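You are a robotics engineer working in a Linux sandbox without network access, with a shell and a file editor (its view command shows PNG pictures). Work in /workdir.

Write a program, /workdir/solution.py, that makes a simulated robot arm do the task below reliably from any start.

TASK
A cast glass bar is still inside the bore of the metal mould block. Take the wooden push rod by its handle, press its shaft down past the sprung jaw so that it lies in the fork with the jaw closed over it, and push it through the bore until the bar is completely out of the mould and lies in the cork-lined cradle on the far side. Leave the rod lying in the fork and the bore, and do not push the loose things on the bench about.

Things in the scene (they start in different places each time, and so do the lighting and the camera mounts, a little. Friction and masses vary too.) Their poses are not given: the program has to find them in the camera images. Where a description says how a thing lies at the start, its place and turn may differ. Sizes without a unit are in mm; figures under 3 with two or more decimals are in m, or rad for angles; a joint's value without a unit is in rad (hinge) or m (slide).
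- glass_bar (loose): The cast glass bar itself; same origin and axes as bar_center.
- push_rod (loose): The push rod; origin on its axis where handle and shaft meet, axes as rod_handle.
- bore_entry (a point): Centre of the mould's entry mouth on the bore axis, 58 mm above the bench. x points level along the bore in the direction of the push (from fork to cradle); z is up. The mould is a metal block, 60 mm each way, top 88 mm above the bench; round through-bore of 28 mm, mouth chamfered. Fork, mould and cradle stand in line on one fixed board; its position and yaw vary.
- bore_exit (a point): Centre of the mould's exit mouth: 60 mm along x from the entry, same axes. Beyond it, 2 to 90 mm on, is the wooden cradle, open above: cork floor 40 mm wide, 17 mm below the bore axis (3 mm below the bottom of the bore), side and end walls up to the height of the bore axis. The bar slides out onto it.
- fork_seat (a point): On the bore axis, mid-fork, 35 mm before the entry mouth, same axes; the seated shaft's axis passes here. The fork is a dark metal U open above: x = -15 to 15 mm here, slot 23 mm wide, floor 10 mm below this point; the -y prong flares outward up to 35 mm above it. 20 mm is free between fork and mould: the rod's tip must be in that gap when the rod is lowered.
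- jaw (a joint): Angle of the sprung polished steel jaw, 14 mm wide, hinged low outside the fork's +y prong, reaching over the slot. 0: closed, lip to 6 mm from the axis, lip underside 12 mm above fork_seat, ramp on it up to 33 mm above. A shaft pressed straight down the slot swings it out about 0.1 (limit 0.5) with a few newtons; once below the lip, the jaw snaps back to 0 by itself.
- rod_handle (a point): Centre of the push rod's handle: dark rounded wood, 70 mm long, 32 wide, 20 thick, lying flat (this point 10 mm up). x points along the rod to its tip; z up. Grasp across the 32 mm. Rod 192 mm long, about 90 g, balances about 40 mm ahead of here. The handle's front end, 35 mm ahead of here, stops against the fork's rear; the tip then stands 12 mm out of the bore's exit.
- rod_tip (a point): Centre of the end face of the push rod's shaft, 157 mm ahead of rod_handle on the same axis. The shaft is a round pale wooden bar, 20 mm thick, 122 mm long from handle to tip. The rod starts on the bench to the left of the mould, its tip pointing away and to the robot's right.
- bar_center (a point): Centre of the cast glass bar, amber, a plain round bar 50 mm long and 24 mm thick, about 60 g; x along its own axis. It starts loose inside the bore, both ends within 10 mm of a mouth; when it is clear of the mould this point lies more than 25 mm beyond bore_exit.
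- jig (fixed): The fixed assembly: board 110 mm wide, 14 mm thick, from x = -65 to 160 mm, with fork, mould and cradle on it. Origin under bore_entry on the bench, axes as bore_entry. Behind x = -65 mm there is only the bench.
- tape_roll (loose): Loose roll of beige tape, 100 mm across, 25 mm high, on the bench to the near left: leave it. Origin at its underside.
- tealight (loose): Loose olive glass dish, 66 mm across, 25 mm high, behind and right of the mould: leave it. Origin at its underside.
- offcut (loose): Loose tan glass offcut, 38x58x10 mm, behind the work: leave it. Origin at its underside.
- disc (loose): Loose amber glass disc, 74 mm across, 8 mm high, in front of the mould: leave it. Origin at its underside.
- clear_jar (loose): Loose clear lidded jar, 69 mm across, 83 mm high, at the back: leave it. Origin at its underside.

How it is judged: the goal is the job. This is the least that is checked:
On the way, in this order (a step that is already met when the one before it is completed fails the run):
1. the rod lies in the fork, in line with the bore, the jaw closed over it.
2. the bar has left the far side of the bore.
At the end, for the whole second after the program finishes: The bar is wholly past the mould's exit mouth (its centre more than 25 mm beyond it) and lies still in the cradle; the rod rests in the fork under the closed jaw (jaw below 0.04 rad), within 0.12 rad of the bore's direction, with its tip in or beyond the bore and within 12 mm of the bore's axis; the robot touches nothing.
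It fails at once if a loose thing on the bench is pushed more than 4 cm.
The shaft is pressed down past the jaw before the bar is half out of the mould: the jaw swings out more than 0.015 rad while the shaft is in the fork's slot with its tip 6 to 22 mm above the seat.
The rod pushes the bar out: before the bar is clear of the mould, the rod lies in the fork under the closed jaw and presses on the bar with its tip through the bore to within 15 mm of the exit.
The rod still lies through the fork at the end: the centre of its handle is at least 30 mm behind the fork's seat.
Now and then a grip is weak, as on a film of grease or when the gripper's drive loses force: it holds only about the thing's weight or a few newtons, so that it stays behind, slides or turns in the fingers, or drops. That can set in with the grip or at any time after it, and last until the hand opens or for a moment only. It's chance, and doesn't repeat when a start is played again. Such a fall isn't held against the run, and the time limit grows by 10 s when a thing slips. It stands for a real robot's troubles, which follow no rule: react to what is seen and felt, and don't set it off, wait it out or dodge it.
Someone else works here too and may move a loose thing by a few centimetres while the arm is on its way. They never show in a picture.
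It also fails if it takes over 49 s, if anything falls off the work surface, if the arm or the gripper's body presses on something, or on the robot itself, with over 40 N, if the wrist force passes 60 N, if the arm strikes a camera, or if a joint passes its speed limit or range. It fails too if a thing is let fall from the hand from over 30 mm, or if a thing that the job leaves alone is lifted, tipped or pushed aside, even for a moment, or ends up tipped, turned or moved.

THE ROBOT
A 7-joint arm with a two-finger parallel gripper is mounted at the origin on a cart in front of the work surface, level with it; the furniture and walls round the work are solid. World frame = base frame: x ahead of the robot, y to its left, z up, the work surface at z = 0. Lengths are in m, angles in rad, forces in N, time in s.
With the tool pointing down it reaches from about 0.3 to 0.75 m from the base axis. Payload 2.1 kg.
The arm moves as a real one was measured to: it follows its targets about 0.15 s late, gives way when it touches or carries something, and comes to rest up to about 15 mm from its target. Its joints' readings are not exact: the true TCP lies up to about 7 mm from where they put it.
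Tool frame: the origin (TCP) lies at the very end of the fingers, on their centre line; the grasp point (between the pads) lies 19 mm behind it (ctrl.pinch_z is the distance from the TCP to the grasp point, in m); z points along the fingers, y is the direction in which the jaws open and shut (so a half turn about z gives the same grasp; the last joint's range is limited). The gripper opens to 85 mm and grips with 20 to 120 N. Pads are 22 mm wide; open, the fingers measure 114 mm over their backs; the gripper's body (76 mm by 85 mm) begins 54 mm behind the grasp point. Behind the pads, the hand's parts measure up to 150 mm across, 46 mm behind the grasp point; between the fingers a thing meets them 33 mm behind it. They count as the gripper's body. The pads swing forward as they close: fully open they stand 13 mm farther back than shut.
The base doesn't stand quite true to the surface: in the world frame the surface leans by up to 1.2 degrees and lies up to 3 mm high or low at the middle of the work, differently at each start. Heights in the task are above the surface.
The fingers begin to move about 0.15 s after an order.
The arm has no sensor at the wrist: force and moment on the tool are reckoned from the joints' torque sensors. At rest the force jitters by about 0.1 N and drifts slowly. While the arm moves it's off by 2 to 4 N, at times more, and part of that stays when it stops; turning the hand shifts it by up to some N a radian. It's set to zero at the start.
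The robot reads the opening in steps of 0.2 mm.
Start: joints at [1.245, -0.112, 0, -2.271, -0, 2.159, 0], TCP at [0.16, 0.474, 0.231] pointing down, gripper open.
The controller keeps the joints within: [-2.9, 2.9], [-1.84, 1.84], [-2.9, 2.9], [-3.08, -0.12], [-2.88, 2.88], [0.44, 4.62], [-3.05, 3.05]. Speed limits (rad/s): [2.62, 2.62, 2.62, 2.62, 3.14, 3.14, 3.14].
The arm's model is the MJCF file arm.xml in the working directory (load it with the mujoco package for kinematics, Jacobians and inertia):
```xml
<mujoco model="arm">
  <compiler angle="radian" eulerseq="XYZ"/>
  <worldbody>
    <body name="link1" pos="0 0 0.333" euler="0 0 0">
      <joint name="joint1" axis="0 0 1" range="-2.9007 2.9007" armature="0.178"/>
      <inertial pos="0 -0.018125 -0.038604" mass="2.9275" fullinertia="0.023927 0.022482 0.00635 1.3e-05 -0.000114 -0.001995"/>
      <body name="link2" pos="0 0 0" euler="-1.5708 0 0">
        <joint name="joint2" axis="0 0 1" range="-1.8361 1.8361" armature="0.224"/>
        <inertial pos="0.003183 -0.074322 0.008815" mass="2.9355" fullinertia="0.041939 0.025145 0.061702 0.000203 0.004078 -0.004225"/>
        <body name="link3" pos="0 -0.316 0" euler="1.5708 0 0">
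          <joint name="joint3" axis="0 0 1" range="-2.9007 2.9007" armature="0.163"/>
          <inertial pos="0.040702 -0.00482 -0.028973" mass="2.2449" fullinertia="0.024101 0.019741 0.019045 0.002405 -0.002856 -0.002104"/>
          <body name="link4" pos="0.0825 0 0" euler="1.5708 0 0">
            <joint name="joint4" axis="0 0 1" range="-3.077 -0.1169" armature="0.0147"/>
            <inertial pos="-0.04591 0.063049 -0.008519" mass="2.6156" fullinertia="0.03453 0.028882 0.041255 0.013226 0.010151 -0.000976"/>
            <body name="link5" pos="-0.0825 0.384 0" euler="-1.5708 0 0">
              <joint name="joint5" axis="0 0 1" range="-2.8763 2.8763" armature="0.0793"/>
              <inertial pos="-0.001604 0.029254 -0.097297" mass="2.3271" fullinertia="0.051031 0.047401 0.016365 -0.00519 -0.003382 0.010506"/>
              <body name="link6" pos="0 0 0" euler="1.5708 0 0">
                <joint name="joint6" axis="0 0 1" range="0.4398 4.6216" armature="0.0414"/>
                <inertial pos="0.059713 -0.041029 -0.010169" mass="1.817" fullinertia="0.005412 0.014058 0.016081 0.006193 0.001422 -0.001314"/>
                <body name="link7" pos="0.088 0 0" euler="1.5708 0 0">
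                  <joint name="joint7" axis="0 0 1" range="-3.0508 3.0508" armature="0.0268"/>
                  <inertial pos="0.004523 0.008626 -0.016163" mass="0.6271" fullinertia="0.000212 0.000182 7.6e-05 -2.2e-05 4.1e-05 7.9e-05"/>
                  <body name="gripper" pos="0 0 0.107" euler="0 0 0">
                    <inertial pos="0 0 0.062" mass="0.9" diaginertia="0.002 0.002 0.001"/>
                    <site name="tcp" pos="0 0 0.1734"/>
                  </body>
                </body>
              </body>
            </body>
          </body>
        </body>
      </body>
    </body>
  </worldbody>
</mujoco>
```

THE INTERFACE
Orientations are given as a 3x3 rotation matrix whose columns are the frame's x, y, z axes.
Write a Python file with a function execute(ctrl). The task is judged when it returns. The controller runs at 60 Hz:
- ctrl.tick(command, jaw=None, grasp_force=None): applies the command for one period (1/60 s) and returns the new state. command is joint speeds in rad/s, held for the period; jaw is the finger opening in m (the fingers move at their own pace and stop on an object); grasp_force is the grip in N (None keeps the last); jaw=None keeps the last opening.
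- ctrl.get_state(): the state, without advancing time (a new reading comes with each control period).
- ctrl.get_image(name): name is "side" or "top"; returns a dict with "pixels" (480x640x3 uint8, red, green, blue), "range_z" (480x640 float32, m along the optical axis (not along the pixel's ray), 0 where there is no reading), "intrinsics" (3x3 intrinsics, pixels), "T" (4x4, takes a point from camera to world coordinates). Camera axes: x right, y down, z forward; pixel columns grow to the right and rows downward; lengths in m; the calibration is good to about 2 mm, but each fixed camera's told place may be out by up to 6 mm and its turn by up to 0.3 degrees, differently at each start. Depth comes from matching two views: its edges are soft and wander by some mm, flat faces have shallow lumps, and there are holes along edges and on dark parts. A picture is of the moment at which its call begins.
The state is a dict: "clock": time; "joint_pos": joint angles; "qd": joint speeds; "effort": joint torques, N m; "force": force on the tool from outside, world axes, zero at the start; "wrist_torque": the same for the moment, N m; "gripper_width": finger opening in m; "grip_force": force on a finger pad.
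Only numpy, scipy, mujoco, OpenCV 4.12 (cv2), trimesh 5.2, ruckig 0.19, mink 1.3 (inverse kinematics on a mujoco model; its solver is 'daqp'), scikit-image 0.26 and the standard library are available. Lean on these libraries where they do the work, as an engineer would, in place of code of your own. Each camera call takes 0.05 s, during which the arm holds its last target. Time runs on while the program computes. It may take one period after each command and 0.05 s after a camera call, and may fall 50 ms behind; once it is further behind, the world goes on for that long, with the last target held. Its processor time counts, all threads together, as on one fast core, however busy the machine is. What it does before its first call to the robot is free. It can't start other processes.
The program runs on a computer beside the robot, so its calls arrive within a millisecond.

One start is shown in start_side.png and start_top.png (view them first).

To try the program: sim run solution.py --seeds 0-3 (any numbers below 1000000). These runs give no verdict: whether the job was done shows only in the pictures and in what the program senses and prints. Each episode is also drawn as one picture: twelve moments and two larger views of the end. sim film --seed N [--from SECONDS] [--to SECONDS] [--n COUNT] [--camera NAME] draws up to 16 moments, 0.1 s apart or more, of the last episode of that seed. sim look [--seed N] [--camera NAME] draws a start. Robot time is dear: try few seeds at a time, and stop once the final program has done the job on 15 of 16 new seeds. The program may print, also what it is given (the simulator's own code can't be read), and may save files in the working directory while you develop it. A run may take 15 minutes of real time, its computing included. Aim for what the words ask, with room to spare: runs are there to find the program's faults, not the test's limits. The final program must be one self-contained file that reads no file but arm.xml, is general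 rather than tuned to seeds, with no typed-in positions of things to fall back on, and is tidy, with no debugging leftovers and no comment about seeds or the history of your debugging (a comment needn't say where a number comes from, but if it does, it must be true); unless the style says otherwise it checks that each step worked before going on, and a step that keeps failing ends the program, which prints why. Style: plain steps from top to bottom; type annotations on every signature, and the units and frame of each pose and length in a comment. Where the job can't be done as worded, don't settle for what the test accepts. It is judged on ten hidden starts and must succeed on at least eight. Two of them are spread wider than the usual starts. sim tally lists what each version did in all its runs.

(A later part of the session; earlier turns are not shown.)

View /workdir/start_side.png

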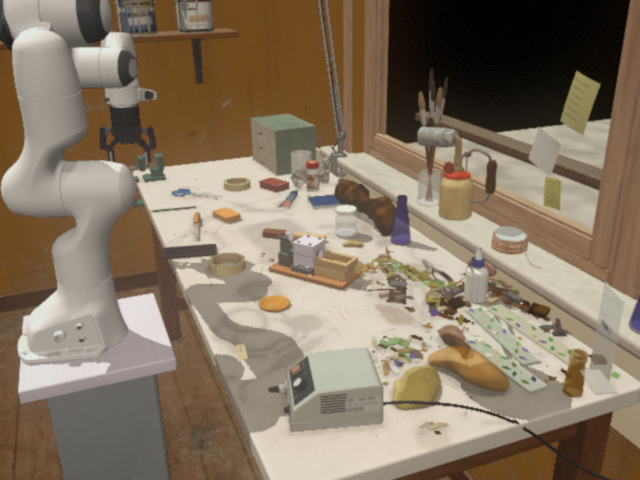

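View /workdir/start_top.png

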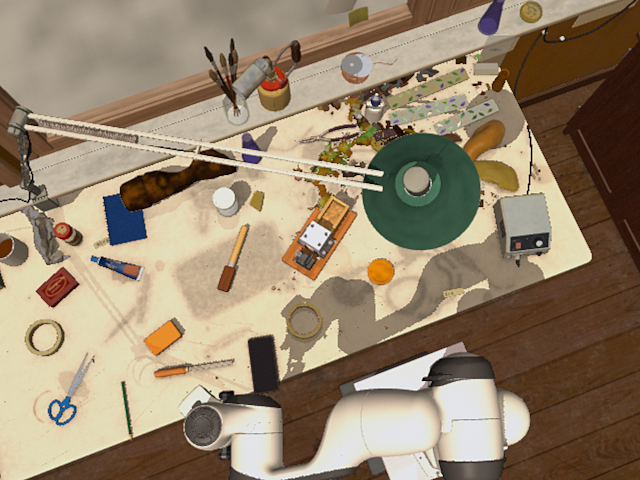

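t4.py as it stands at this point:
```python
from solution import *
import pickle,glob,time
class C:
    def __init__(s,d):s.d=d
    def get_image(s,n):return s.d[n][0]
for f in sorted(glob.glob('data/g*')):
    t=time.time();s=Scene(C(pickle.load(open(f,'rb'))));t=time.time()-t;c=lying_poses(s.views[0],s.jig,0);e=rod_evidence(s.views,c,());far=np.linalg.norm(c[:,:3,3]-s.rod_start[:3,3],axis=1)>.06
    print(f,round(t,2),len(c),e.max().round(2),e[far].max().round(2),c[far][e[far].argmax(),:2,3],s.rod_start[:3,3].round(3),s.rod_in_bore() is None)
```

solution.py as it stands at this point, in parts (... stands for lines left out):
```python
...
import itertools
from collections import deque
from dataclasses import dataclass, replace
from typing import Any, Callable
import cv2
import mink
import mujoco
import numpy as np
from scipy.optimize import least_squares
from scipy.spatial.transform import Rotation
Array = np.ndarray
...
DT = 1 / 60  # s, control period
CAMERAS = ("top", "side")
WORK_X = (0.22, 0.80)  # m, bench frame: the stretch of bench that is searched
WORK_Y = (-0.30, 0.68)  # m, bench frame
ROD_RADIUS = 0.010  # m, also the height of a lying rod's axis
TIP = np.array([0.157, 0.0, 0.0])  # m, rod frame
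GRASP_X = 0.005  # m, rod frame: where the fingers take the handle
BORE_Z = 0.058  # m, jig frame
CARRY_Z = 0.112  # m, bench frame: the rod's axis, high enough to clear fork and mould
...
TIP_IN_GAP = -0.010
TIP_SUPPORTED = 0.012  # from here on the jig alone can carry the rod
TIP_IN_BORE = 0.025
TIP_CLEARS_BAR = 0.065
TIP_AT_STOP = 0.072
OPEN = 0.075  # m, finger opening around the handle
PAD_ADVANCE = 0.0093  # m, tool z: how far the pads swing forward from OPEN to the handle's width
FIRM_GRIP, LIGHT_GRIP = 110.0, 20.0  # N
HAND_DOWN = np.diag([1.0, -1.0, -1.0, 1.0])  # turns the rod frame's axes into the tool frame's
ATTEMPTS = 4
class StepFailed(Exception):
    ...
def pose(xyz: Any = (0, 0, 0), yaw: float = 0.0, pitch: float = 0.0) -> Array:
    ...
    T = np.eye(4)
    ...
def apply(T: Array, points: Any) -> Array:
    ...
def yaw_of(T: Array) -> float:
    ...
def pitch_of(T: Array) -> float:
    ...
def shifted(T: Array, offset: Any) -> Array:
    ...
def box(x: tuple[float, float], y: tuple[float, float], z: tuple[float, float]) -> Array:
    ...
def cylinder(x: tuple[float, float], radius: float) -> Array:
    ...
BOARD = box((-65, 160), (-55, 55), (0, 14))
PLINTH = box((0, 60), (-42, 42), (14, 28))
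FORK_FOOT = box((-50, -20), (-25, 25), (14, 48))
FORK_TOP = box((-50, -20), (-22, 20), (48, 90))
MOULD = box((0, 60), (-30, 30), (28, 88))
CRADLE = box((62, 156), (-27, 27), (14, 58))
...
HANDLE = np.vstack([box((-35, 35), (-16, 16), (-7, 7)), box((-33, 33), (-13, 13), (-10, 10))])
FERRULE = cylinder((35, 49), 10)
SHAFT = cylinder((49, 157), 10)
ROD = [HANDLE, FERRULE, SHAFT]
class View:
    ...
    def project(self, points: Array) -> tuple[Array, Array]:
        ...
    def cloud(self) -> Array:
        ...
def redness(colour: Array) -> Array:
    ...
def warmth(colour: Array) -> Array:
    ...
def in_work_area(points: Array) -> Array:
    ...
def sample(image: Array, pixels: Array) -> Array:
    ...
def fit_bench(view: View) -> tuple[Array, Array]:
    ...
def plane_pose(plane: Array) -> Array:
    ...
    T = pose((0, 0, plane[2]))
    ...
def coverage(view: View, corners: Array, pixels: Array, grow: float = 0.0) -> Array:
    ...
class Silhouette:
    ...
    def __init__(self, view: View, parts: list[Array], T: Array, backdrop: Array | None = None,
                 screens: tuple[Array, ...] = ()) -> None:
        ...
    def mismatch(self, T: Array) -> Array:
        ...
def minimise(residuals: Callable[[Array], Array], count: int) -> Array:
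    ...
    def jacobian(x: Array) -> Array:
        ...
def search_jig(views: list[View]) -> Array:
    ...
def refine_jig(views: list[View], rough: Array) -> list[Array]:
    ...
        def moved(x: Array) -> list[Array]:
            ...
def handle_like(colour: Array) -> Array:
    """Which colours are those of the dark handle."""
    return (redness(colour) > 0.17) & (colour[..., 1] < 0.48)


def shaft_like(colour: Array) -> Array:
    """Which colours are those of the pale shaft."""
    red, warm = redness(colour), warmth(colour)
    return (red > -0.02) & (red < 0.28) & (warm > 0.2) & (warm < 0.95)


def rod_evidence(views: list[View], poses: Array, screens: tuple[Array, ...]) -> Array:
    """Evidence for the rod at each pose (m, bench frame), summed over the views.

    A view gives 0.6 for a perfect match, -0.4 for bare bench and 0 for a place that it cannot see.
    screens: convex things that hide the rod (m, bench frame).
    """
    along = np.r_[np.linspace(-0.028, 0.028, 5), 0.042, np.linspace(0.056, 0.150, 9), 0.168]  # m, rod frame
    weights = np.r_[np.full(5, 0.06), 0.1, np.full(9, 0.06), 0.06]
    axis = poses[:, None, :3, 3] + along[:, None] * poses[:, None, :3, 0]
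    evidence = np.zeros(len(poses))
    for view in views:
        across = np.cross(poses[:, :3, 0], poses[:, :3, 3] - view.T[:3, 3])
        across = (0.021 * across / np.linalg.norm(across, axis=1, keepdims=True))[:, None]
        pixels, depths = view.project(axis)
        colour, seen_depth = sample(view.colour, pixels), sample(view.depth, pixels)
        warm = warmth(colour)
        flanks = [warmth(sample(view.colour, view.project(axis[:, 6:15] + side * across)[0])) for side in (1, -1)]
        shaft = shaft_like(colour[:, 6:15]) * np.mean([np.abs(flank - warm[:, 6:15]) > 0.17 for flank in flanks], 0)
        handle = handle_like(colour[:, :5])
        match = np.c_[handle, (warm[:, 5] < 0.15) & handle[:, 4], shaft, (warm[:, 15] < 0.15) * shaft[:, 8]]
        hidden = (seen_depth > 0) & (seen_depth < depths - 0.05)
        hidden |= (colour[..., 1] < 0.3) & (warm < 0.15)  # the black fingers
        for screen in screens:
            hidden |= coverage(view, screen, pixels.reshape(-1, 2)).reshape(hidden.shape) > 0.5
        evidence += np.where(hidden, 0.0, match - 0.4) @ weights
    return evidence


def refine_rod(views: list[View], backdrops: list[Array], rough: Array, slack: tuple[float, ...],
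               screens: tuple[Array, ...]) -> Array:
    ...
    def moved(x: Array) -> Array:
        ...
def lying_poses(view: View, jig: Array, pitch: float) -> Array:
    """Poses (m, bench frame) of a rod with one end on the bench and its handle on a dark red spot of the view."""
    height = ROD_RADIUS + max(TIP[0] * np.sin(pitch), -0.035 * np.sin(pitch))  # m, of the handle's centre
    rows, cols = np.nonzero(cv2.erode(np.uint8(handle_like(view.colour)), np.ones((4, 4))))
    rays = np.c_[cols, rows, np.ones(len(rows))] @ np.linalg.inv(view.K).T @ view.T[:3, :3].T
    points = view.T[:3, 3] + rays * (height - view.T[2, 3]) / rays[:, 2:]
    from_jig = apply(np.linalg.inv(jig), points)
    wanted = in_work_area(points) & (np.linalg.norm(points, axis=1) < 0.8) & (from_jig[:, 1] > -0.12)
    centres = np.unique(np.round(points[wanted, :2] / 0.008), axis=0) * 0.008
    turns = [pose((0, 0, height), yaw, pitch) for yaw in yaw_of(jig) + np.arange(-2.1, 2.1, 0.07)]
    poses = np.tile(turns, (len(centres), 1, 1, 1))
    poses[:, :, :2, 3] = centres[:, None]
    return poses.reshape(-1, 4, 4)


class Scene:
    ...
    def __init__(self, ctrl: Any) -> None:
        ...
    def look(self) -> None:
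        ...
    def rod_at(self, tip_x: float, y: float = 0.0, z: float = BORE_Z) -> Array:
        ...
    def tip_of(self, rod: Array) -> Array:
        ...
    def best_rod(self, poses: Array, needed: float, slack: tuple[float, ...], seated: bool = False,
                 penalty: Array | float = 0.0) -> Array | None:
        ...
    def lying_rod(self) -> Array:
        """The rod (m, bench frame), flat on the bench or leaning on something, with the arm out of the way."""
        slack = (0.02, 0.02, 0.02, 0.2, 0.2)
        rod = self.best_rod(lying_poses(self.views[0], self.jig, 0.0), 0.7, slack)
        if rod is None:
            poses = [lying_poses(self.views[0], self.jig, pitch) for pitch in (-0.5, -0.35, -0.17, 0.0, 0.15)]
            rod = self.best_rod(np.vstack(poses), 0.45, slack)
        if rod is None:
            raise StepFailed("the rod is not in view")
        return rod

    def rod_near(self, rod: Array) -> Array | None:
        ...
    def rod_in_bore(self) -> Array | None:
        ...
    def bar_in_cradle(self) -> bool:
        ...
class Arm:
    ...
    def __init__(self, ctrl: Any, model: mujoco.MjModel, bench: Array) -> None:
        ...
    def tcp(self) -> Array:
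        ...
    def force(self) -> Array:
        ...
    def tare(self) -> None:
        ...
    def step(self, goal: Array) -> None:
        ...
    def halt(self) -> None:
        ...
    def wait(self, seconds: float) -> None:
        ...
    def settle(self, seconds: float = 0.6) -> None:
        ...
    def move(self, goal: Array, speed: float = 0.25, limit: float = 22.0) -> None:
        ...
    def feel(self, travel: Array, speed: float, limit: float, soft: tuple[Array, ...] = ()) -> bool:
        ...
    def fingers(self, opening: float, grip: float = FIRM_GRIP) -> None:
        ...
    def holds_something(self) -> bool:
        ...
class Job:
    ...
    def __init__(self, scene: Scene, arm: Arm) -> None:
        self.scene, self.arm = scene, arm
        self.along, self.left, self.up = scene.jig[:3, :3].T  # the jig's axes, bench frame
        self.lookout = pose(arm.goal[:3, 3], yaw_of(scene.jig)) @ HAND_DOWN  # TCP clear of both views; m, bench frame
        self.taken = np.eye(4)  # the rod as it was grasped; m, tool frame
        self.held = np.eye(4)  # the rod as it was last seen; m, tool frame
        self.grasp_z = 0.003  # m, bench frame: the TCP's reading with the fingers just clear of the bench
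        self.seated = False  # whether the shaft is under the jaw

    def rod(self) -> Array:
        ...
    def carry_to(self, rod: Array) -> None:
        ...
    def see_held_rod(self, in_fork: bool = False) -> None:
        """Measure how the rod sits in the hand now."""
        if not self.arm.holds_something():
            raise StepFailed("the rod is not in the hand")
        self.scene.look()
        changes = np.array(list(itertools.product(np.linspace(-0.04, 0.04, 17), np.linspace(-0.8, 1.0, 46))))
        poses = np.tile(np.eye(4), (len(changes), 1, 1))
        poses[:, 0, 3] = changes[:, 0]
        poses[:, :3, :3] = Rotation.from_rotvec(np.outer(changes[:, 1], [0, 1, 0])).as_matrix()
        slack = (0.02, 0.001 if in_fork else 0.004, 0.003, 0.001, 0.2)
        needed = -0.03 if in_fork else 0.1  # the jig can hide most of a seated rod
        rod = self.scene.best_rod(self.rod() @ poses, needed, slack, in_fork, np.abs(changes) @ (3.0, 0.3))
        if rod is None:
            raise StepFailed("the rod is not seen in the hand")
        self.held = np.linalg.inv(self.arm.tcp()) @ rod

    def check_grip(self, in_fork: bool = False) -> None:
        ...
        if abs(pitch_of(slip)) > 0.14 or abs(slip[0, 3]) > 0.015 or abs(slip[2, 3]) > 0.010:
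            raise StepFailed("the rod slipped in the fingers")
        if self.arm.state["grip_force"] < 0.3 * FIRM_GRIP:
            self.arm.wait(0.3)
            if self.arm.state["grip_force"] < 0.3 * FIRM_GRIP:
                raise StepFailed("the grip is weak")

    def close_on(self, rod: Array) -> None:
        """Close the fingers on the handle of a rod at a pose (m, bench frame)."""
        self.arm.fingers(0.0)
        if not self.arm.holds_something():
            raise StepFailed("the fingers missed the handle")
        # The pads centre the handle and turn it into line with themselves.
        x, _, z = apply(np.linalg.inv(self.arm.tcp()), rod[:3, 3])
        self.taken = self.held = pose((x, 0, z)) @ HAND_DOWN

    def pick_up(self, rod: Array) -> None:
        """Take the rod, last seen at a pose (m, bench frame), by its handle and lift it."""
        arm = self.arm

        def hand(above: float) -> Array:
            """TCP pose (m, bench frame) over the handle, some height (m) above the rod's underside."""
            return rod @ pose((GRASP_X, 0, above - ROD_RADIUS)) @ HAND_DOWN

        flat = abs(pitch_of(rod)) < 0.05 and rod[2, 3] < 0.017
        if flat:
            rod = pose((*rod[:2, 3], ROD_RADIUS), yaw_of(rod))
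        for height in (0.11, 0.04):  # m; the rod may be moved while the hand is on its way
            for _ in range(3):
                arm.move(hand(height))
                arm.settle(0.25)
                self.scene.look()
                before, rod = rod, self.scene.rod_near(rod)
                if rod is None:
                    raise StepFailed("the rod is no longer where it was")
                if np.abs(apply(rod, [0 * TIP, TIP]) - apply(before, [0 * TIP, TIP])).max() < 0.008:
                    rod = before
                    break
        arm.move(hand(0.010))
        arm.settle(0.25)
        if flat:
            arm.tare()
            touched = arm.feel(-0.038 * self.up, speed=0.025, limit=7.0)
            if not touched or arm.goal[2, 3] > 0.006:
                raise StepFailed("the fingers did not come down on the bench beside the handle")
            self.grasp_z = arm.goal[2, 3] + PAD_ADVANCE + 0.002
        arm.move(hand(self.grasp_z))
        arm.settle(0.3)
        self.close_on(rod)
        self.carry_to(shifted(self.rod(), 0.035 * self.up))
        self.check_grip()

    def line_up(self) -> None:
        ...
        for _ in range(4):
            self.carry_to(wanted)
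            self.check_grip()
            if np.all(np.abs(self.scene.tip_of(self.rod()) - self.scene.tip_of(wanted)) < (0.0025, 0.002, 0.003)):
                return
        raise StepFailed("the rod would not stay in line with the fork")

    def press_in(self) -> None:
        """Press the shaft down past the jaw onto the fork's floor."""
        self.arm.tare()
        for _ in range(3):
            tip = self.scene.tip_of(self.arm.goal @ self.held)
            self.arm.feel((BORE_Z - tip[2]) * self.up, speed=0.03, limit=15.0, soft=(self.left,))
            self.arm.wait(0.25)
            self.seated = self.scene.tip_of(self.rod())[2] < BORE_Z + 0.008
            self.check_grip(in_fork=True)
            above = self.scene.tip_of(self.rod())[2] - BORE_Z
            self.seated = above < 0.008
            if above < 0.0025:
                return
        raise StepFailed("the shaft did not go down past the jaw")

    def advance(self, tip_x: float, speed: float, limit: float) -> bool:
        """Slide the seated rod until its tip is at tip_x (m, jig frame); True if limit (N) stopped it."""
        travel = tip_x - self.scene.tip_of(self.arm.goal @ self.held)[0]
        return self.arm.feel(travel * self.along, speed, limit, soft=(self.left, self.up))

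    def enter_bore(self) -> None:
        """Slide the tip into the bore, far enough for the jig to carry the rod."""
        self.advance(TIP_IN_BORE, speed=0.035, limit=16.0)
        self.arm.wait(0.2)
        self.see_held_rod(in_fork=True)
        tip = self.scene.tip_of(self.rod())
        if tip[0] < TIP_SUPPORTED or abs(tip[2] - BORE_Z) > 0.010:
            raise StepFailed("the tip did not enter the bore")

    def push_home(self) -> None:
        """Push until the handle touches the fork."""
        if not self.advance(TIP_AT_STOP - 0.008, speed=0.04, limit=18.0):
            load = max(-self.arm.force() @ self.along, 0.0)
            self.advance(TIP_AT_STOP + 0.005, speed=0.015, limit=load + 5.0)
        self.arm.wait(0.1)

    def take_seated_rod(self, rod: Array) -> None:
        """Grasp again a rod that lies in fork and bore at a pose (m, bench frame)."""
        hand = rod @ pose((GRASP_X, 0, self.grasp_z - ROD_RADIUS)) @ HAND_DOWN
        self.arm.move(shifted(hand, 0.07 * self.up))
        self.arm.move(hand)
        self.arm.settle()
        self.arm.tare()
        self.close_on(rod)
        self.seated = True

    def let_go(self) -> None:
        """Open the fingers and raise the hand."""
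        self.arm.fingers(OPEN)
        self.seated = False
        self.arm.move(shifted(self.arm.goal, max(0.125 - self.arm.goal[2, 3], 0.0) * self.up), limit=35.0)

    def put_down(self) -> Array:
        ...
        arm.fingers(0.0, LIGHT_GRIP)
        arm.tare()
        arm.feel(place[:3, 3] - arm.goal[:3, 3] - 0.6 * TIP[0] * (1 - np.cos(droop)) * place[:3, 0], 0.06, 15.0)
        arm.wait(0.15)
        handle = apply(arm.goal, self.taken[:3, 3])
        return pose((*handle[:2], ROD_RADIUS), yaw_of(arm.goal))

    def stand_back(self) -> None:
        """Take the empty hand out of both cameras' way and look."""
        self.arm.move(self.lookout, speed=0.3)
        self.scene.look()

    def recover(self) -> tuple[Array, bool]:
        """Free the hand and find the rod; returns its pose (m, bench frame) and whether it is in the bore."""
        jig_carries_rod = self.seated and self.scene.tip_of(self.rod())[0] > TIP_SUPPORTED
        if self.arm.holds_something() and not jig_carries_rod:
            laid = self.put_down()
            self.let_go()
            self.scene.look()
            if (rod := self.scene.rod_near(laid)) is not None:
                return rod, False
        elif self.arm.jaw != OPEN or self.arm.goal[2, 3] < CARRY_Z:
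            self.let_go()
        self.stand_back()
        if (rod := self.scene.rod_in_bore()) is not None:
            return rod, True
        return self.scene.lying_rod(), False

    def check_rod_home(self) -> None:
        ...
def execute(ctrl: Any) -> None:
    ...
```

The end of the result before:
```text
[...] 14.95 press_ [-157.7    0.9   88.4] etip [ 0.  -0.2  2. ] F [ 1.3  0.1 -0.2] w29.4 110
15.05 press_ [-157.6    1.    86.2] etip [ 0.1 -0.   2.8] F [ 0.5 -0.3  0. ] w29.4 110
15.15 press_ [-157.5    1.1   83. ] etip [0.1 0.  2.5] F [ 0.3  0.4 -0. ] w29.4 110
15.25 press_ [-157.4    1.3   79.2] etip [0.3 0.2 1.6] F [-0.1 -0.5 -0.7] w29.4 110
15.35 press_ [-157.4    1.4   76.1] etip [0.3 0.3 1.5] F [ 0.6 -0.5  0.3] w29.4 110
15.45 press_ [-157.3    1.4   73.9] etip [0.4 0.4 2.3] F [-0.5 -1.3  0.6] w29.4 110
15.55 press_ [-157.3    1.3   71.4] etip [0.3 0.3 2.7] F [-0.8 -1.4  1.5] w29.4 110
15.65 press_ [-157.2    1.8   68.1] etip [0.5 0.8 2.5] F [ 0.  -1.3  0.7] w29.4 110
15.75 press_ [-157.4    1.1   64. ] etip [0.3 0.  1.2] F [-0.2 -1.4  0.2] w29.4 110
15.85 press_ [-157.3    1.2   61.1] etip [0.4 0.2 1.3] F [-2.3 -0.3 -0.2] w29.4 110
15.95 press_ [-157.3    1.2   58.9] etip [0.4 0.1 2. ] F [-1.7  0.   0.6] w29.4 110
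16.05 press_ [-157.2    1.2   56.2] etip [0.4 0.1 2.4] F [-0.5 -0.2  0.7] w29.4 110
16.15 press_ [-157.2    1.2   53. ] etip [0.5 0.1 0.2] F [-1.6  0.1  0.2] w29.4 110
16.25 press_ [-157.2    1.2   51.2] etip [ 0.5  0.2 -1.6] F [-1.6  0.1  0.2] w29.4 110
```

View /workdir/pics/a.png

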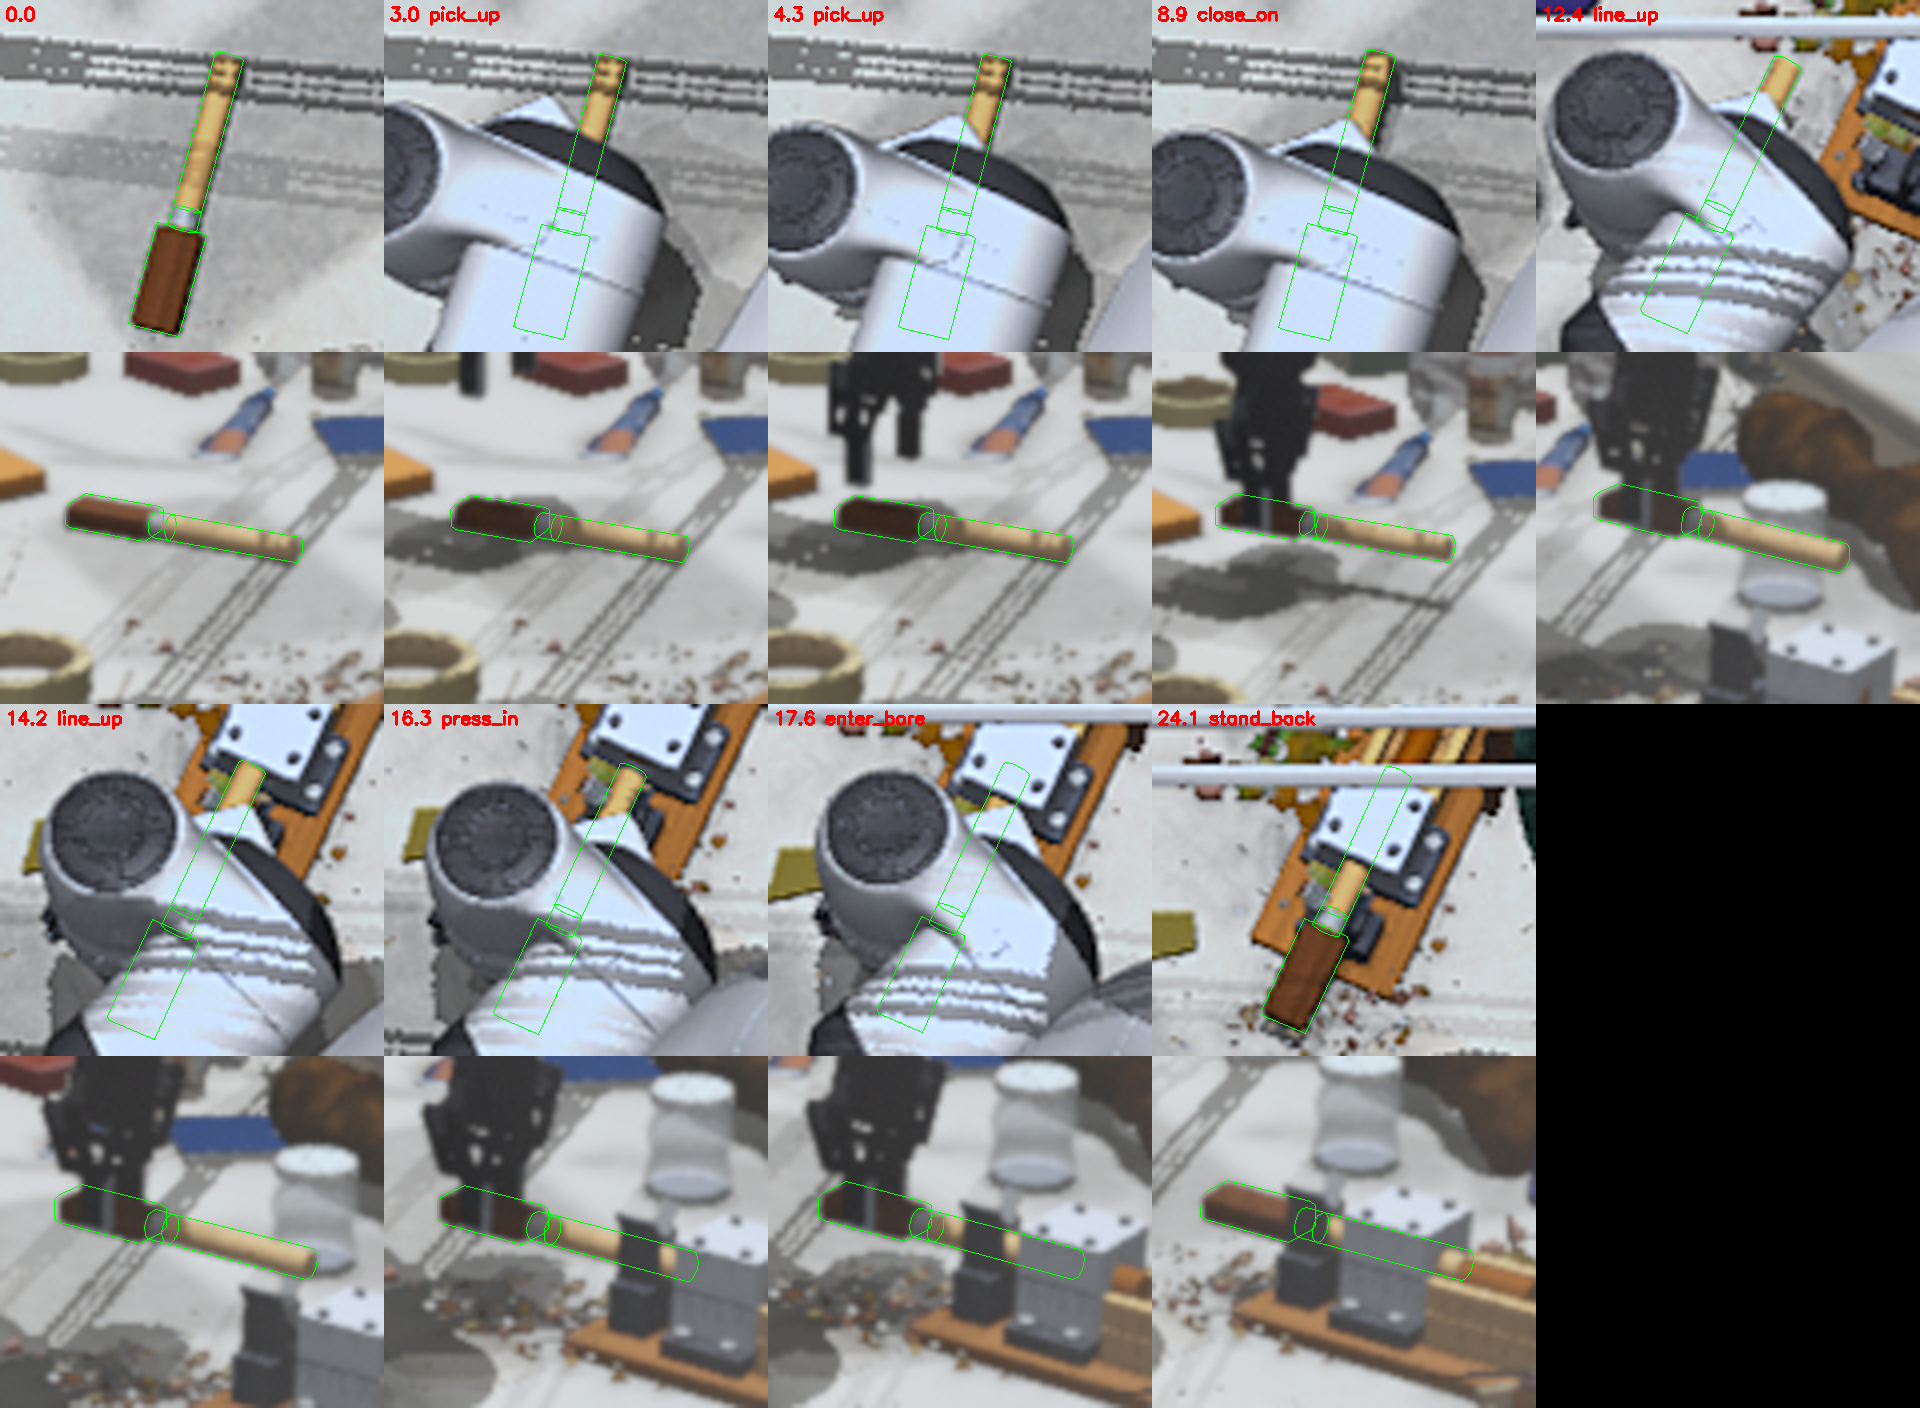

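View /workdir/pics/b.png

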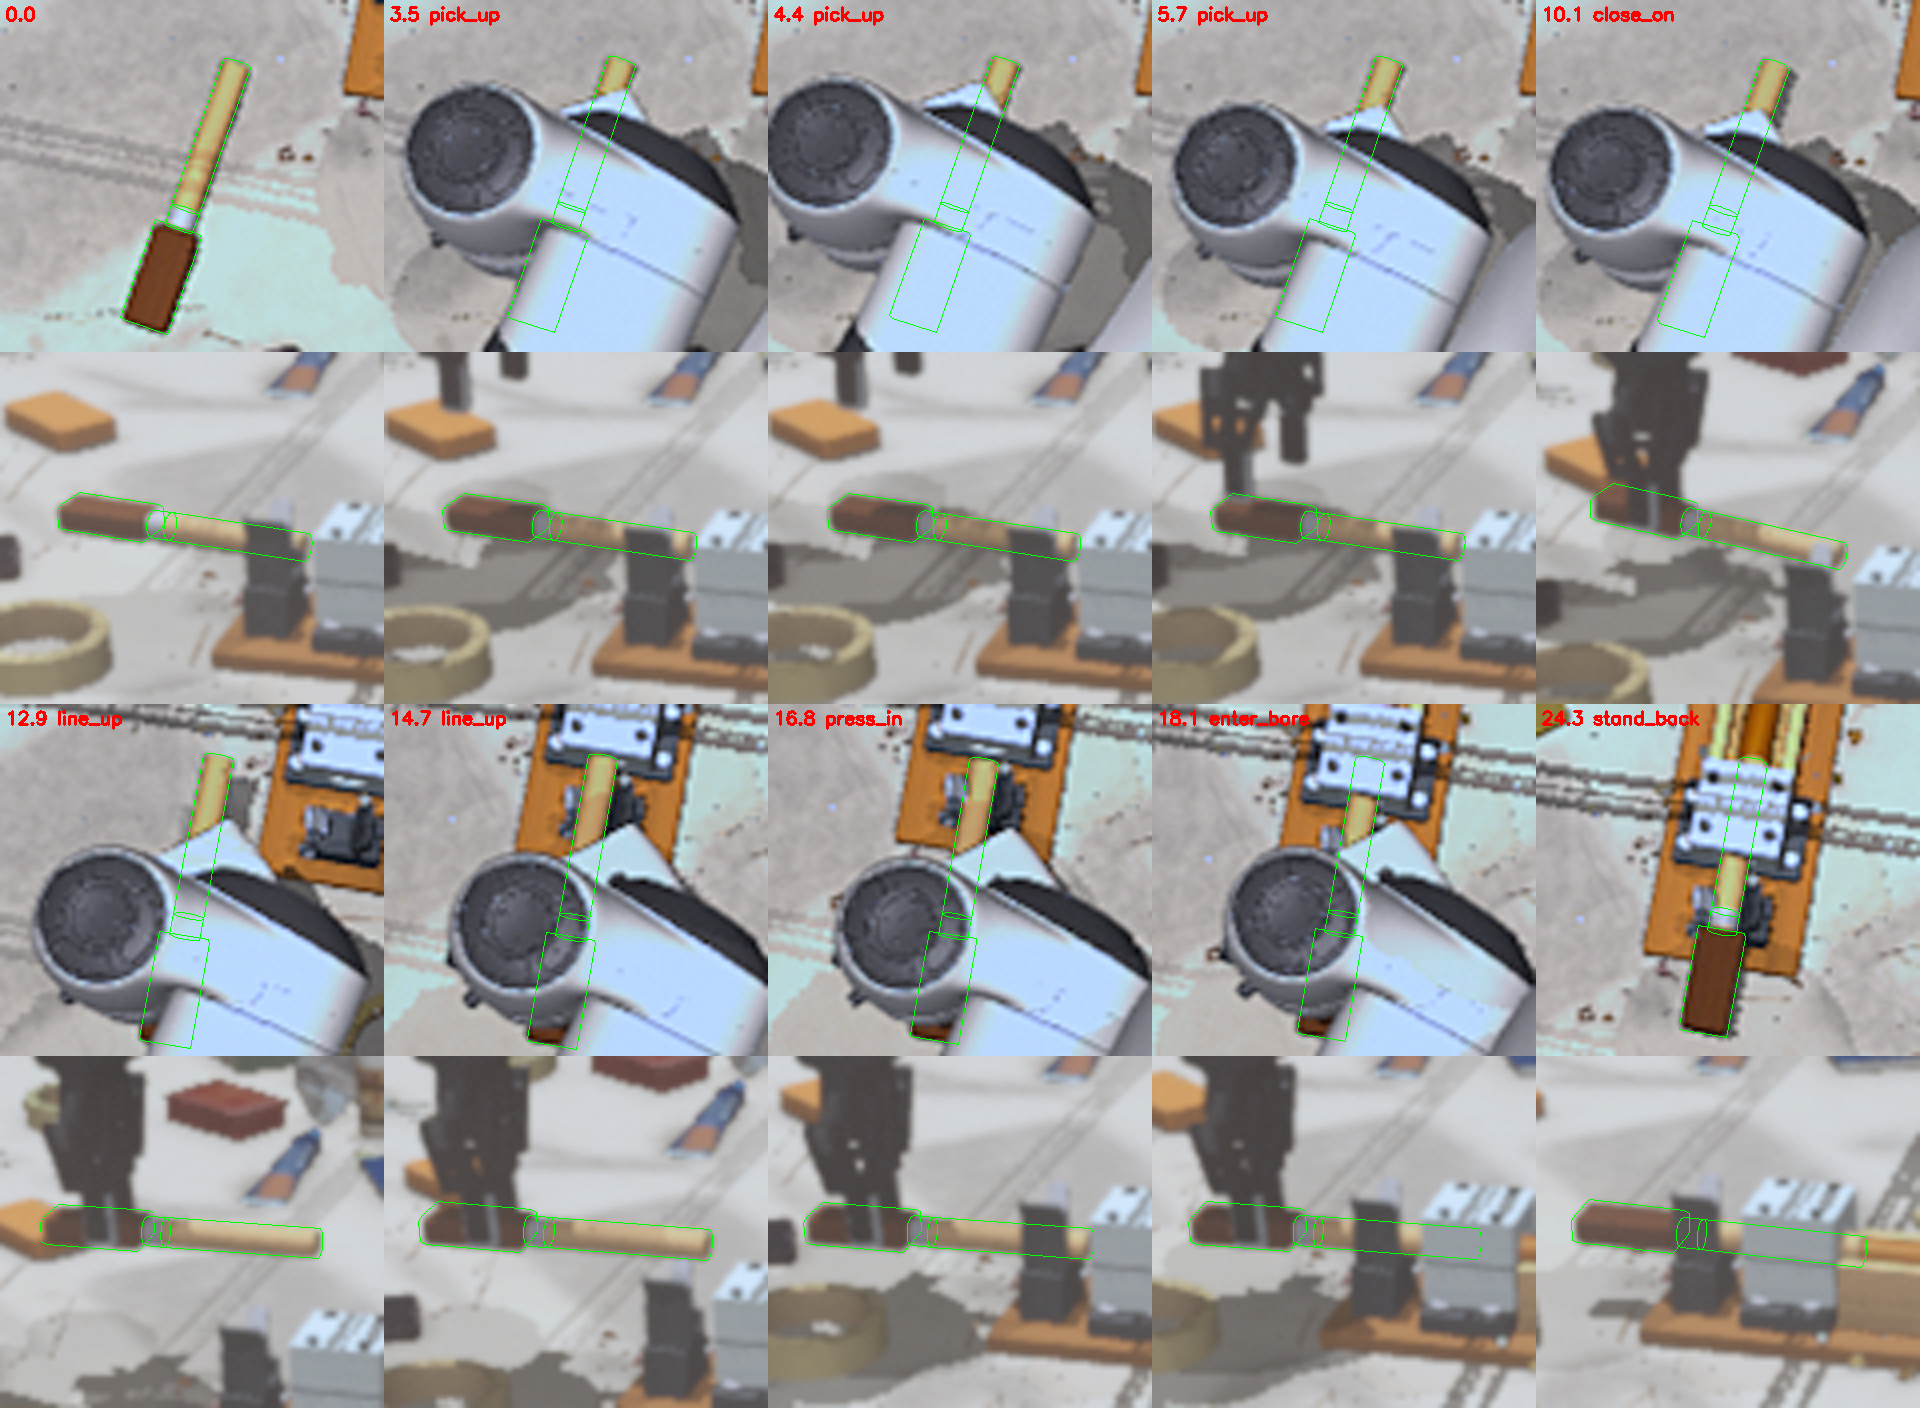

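```bash
cd /workdir; python - <<'E'
s=open('solution.py').read()
def rep(a,b):
    global s
    assert s.count(a)==1,a
    s=s.replace(a,b)
rep("(redness(colour) > 0.17) & (colour[..., 1] < 0.48)","(redness(colour) > 0.10) & (colour[..., 1] < 0.52)")
rep("(red > -0.02) & (red < 0.28) & (warm > 0.2)","(red > -0.08) & (red < 0.28) & (warm > 0.17)")
rep("[:, 6:15]) > 0.17 for","[:, 6:15]) > 0.13 for")
rep("hidden |= (colour[..., 1] < 0.3) & (warm < 0.15)","hidden |= (colour[..., 1] < 0.4) & (redness(colour) < 0.10) & (warm < 0.17)")
rep("pixels.reshape(-1, 2))","pixels.reshape(-1, 2), grow=2.0)")
rep("""    wanted = in_work_area(points) & (np.linalg.norm(points, axis=1) < 0.8) & (from_jig[:, 1] > -0.12)
""","""    wanted = in_work_area(points) & (from_jig[:, 0] < 0.16) & (from_jig[:, 1] > -0.12)  # behind or left of the jig
""")
rep("0.0), 0.7, slack)","0.0), 0.65, slack)");rep("np.vstack(poses), 0.45, slack)","np.vstack(poses), 0.35, slack)")
a=s.index("        changes = np.array(list(");b=s.index("        if rod is None:\n            raise StepFailed(\"the rod is not seen in the hand")
s=s[:a]+'''        # The rod can slide and pivot between the pads; across them only the calibration is in doubt.
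        across = [0.0] if in_fork else np.linspace(-0.012, 0.012, 5)  # m
        changes = np.array(list(itertools.product(np.linspace(-0.04, 0.04, 17), across, np.linspace(-0.8, 1.0, 46))))
        poses = np.tile(np.eye(4), (len(changes), 1, 1))
        poses[:, :2, 3] = changes[:, :2]
        poses[:, :3, :3] = Rotation.from_rotvec(np.outer(changes[:, 2], [0, 1, 0])).as_matrix()
        slack = (0.02, 0.001 if in_fork else 0.005, 0.003, 0.001, 0.2)
        needed = -0.03 if in_fork else 0.1  # the jig can hide most of a seated rod
        rod = self.scene.best_rod(self.rod() @ poses, needed, slack, in_fork, np.abs(changes) @ (5.0, 10.0, 0.4))
'''+s[b:]
rep("""        # The pads centre the handle and turn it into line with themselves.
""","""        # The pads turn the handle into line and centre it, so its y is the calibration error last seen.
""")
rep("pose((x, 0, z)) @ HAND_DOWN","pose((x, self.held[1, 3], z)) @ HAND_DOWN")
rep("""    def close_on(""",'''    def hand_over(self, rod: Array, height: float) -> Array:
        """TCP pose over the handle of a rod (both m, bench frame), at a height (m) above the rod's underside."""
        return rod @ pose((GRASP_X, self.held[1, 3], height - ROD_RADIUS)) @ HAND_DOWN

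    def close_on(''')
a=s.index("\n        def hand(above");b=s.index("        flat = abs(")
s=s[:a]+s[b:]
rep("""        for height in (0.11, 0.04):  # m; the rod may be moved while the hand is on its way
""","""        nearby = np.linalg.norm((arm.goal - rod)[:2, 3]) < 0.04
        for height in (0.04,) if nearby else (0.11, 0.04):  # m; the rod may be moved while the hand is on its way
""")
rep("arm.move(hand(height))","arm.move(self.hand_over(rod, height))");rep("arm.move(hand(0.010))","arm.move(self.hand_over(rod, 0.010))");rep("arm.move(hand(self.grasp_z))","arm.move(self.hand_over(rod, self.grasp_z))")
rep("hand = rod @ pose((GRASP_X, 0, self.grasp_z - ROD_RADIUS)) @ HAND_DOWN","hand = self.hand_over(rod, self.grasp_z)")
a=s.index("    def press_in");b=s.index("    def advance")
s=s[:a]+'''    def press_in(self) -> None:
        """Press the shaft down past the jaw onto the fork's floor."""
        arm = self.arm
        for _ in range(3):
            arm.tare()
            above = self.scene.tip_of(arm.goal @ self.held)[2] - BORE_Z  # m
            arm.feel(-above * self.up, speed=0.03, limit=15.0, soft=(self.left,))
            arm.wait(0.25)
            self.check_grip(in_fork=True)
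            droop = pitch_of(self.rod())
            if abs(droop) > 0.04:  # it turned in the fingers: level it about the place where it meets the jaw
                pivot = self.rod() @ pose(TIP - (0.025, 0, 0))
                arm.move(pivot @ pose(pitch=-droop) @ np.linalg.inv(pivot) @ arm.goal)
                arm.settle(0.3)
            elif self.scene.tip_of(self.rod())[2] < BORE_Z + 0.0025:
                return
        raise StepFailed("the shaft did not go down past the jaw")

'''+s[b:]
rep("self.advance(TIP_AT_STOP + 0.005,","self.advance(TIP_AT_STOP + 0.008,")
rep("""            raise StepFailed("the tip did not enter the bore")
""","""            raise StepFailed("the tip did not enter the bore")
        self.supported = True
""")
rep("""        self.arm.tare()
        self.close_on(rod)
        self.seated = True
""","""        self.arm.tare()
        self.supported = True
        self.close_on(rod)
""")
rep("self.seated = False  # whether the shaft is under the jaw","self.supported = False  # whether the jig would carry the rod if the hand opened")
a=s.index("    def let_go");b=s.index("    def stand_back")
s=s[:a]+'''    def let_go(self, height: float = 0.125) -> None:
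        """Open the fingers and raise the TCP to a height (m, bench frame)."""
        self.arm.fingers(OPEN)
        self.supported = False
        self.arm.move(shifted(self.arm.goal, max(height - self.arm.goal[2, 3], 0.0) * self.up), limit=35.0)

    def back_away(self) -> None:
        """Draw a badly held rod out from the fork, lengthways because of the jaw, and clear of the board."""
        x, y, _ = self.scene.tip_of(self.arm.goal @ self.taken)  # m, jig frame
        if abs(y) < 0.06 and x > -0.068:
            self.arm.tare()
            self.arm.feel((-0.068 - x) * self.along, speed=0.06, limit=20.0, soft=(self.left, self.up))
            self.arm.move(shifted(self.arm.goal, (0.09 - y) * self.left + 0.012 * self.up))

    def put_down(self) -> Array:
        """Lay a badly held rod back on the free bench where it started; returns its pose (m, bench frame)."""
        arm, start = self.arm, self.scene.rod_start
        place = self.hand_over(pose((*start[:2, 3], ROD_RADIUS), yaw_of(start)), self.grasp_z)
        if np.linalg.norm((arm.goal - place)[:2, 3]) < 0.06:
            place = pose((*arm.goal[:2, 3], self.grasp_z), yaw_of(arm.goal)) @ HAND_DOWN
        else:
            self.back_away()
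            arm.move(shifted(place, max(arm.goal[2, 3] - place[2, 3] + 0.005, 0.05) * self.up), speed=0.2)
        # A light grip lets the bench turn the rod level; backing off keeps a drooping tip from digging in.
        droop = max(pitch_of(self.rod()), 0.0)
        arm.fingers(0.0, LIGHT_GRIP)
        arm.tare()
        arm.feel(place[:3, 3] - arm.goal[:3, 3] - 0.6 * TIP[0] * (1 - np.cos(droop)) * place[:3, 0], 0.06, 15.0)
        arm.wait(0.15)
        handle = apply(arm.goal, self.taken[:3, 3])
        return pose((*handle[:2], ROD_RADIUS), yaw_of(arm.goal))

'''+s[b:]
rep("""        jig_carries_rod = self.seated and self.scene.tip_of(self.rod())[0] > TIP_SUPPORTED
        if self.arm.holds_something() and not jig_carries_rod:
            laid = self.put_down()
            self.let_go()
""","""        if self.arm.holds_something() and not self.supported:
            laid = self.put_down()
            self.let_go(height=0.04)
""")
rep("""                return rod, False
        elif self.arm.jaw != OPEN or""","""                return rod, False
        if self.arm.jaw != OPEN or""")
open('solution.py','w').write(s)
E
cat > t5.py <<'E'
from solution import *
import pickle,glob
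for f in sorted(glob.glob('logs/*')):
    d=pickle.load(open(f,'rb'));o=[];sc=(apply(d['jig'],FORK_TOP),apply(d['jig'],MOULD))
    for t,tag,vs,r in d['pics']:
        if r is None: continue
        vs=[View(**{**v,'colour':v['colour'].astype('f4')/150}) for v in vs];S=sc if tag[:3] in('pre','ent','sta') else ()
        o.append('%s %.2f'%(tag[:3],rod_evidence(vs,r[None],S)[0])+('(%.2f)'%rod_evidence(vs,(r@pose(pitch=-.16))[None],S)[0] if S else ''))
    print(f,*o)
E
python t4.py; python t5.py
```

```text
data/g0.pkl 0.62 2760 0.8 0.1 [0.52  0.112] [0.553 0.282 0.008] True
data/g1.pkl 0.55 1800 1.14 0.07 [0.56  0.096] [0.469 0.445 0.008] True
logs/4523.pkl  1.03 pic 0.58 pic 0.67 pic 0.68 clo 0.65 lin 0.66 lin 0.70 pre 0.36(0.18) ent 0.24(0.24) sta 0.28(0.30)
logs/4655.pkl  1.20 pic 0.82 pic 0.78 clo 0.72 lin 0.65 lin 0.73 pre 0.24(0.16) ent 0.06(-0.00) sta 0.20(0.20)
logs/5125.pkl  0.78 pic 0.52 pic 0.55 pic 0.53 clo 0.52 lin 0.62 lin 0.67 pre 0.35(0.11) ent 0.22(0.22) sta 0.28(0.28)
logs/5695.pkl  0.91 pic 0.52 pic 0.61 clo 0.64 lin 0.56 lin 0.70 pre 0.36(0.19) ent 0.18(0.16) sta 0.28(0.18)
logs/5780.pkl  1.04 pic 0.72 pic 0.72 clo 0.55 lin 0.64 lin 0.71 pre 0.13(0.17) ent 0.20(0.20) sta 0.20(0.23)
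logs/6313.pkl  1.20 pic 0.82 pic 0.78 clo 0.64 lin 0.45 lin 0.59 pre 0.26(0.11) ent 0.04(0.18) sta 0.20(0.20)
Traceback (most recent call last):
  File "/workdir/t4.py", line 8, in <module>
    print(f,round(t,2),len(c),e.max().round(2),e[far].max().round(2),c[far][e[far].argmax(),:2,3],s.rod_start[:3,3].round(3),s.rod_in_bore() is None)
                                               ~~~~~~~~~~^^
ValueError: zero-size array to reduction operation maximum which has no identity
```

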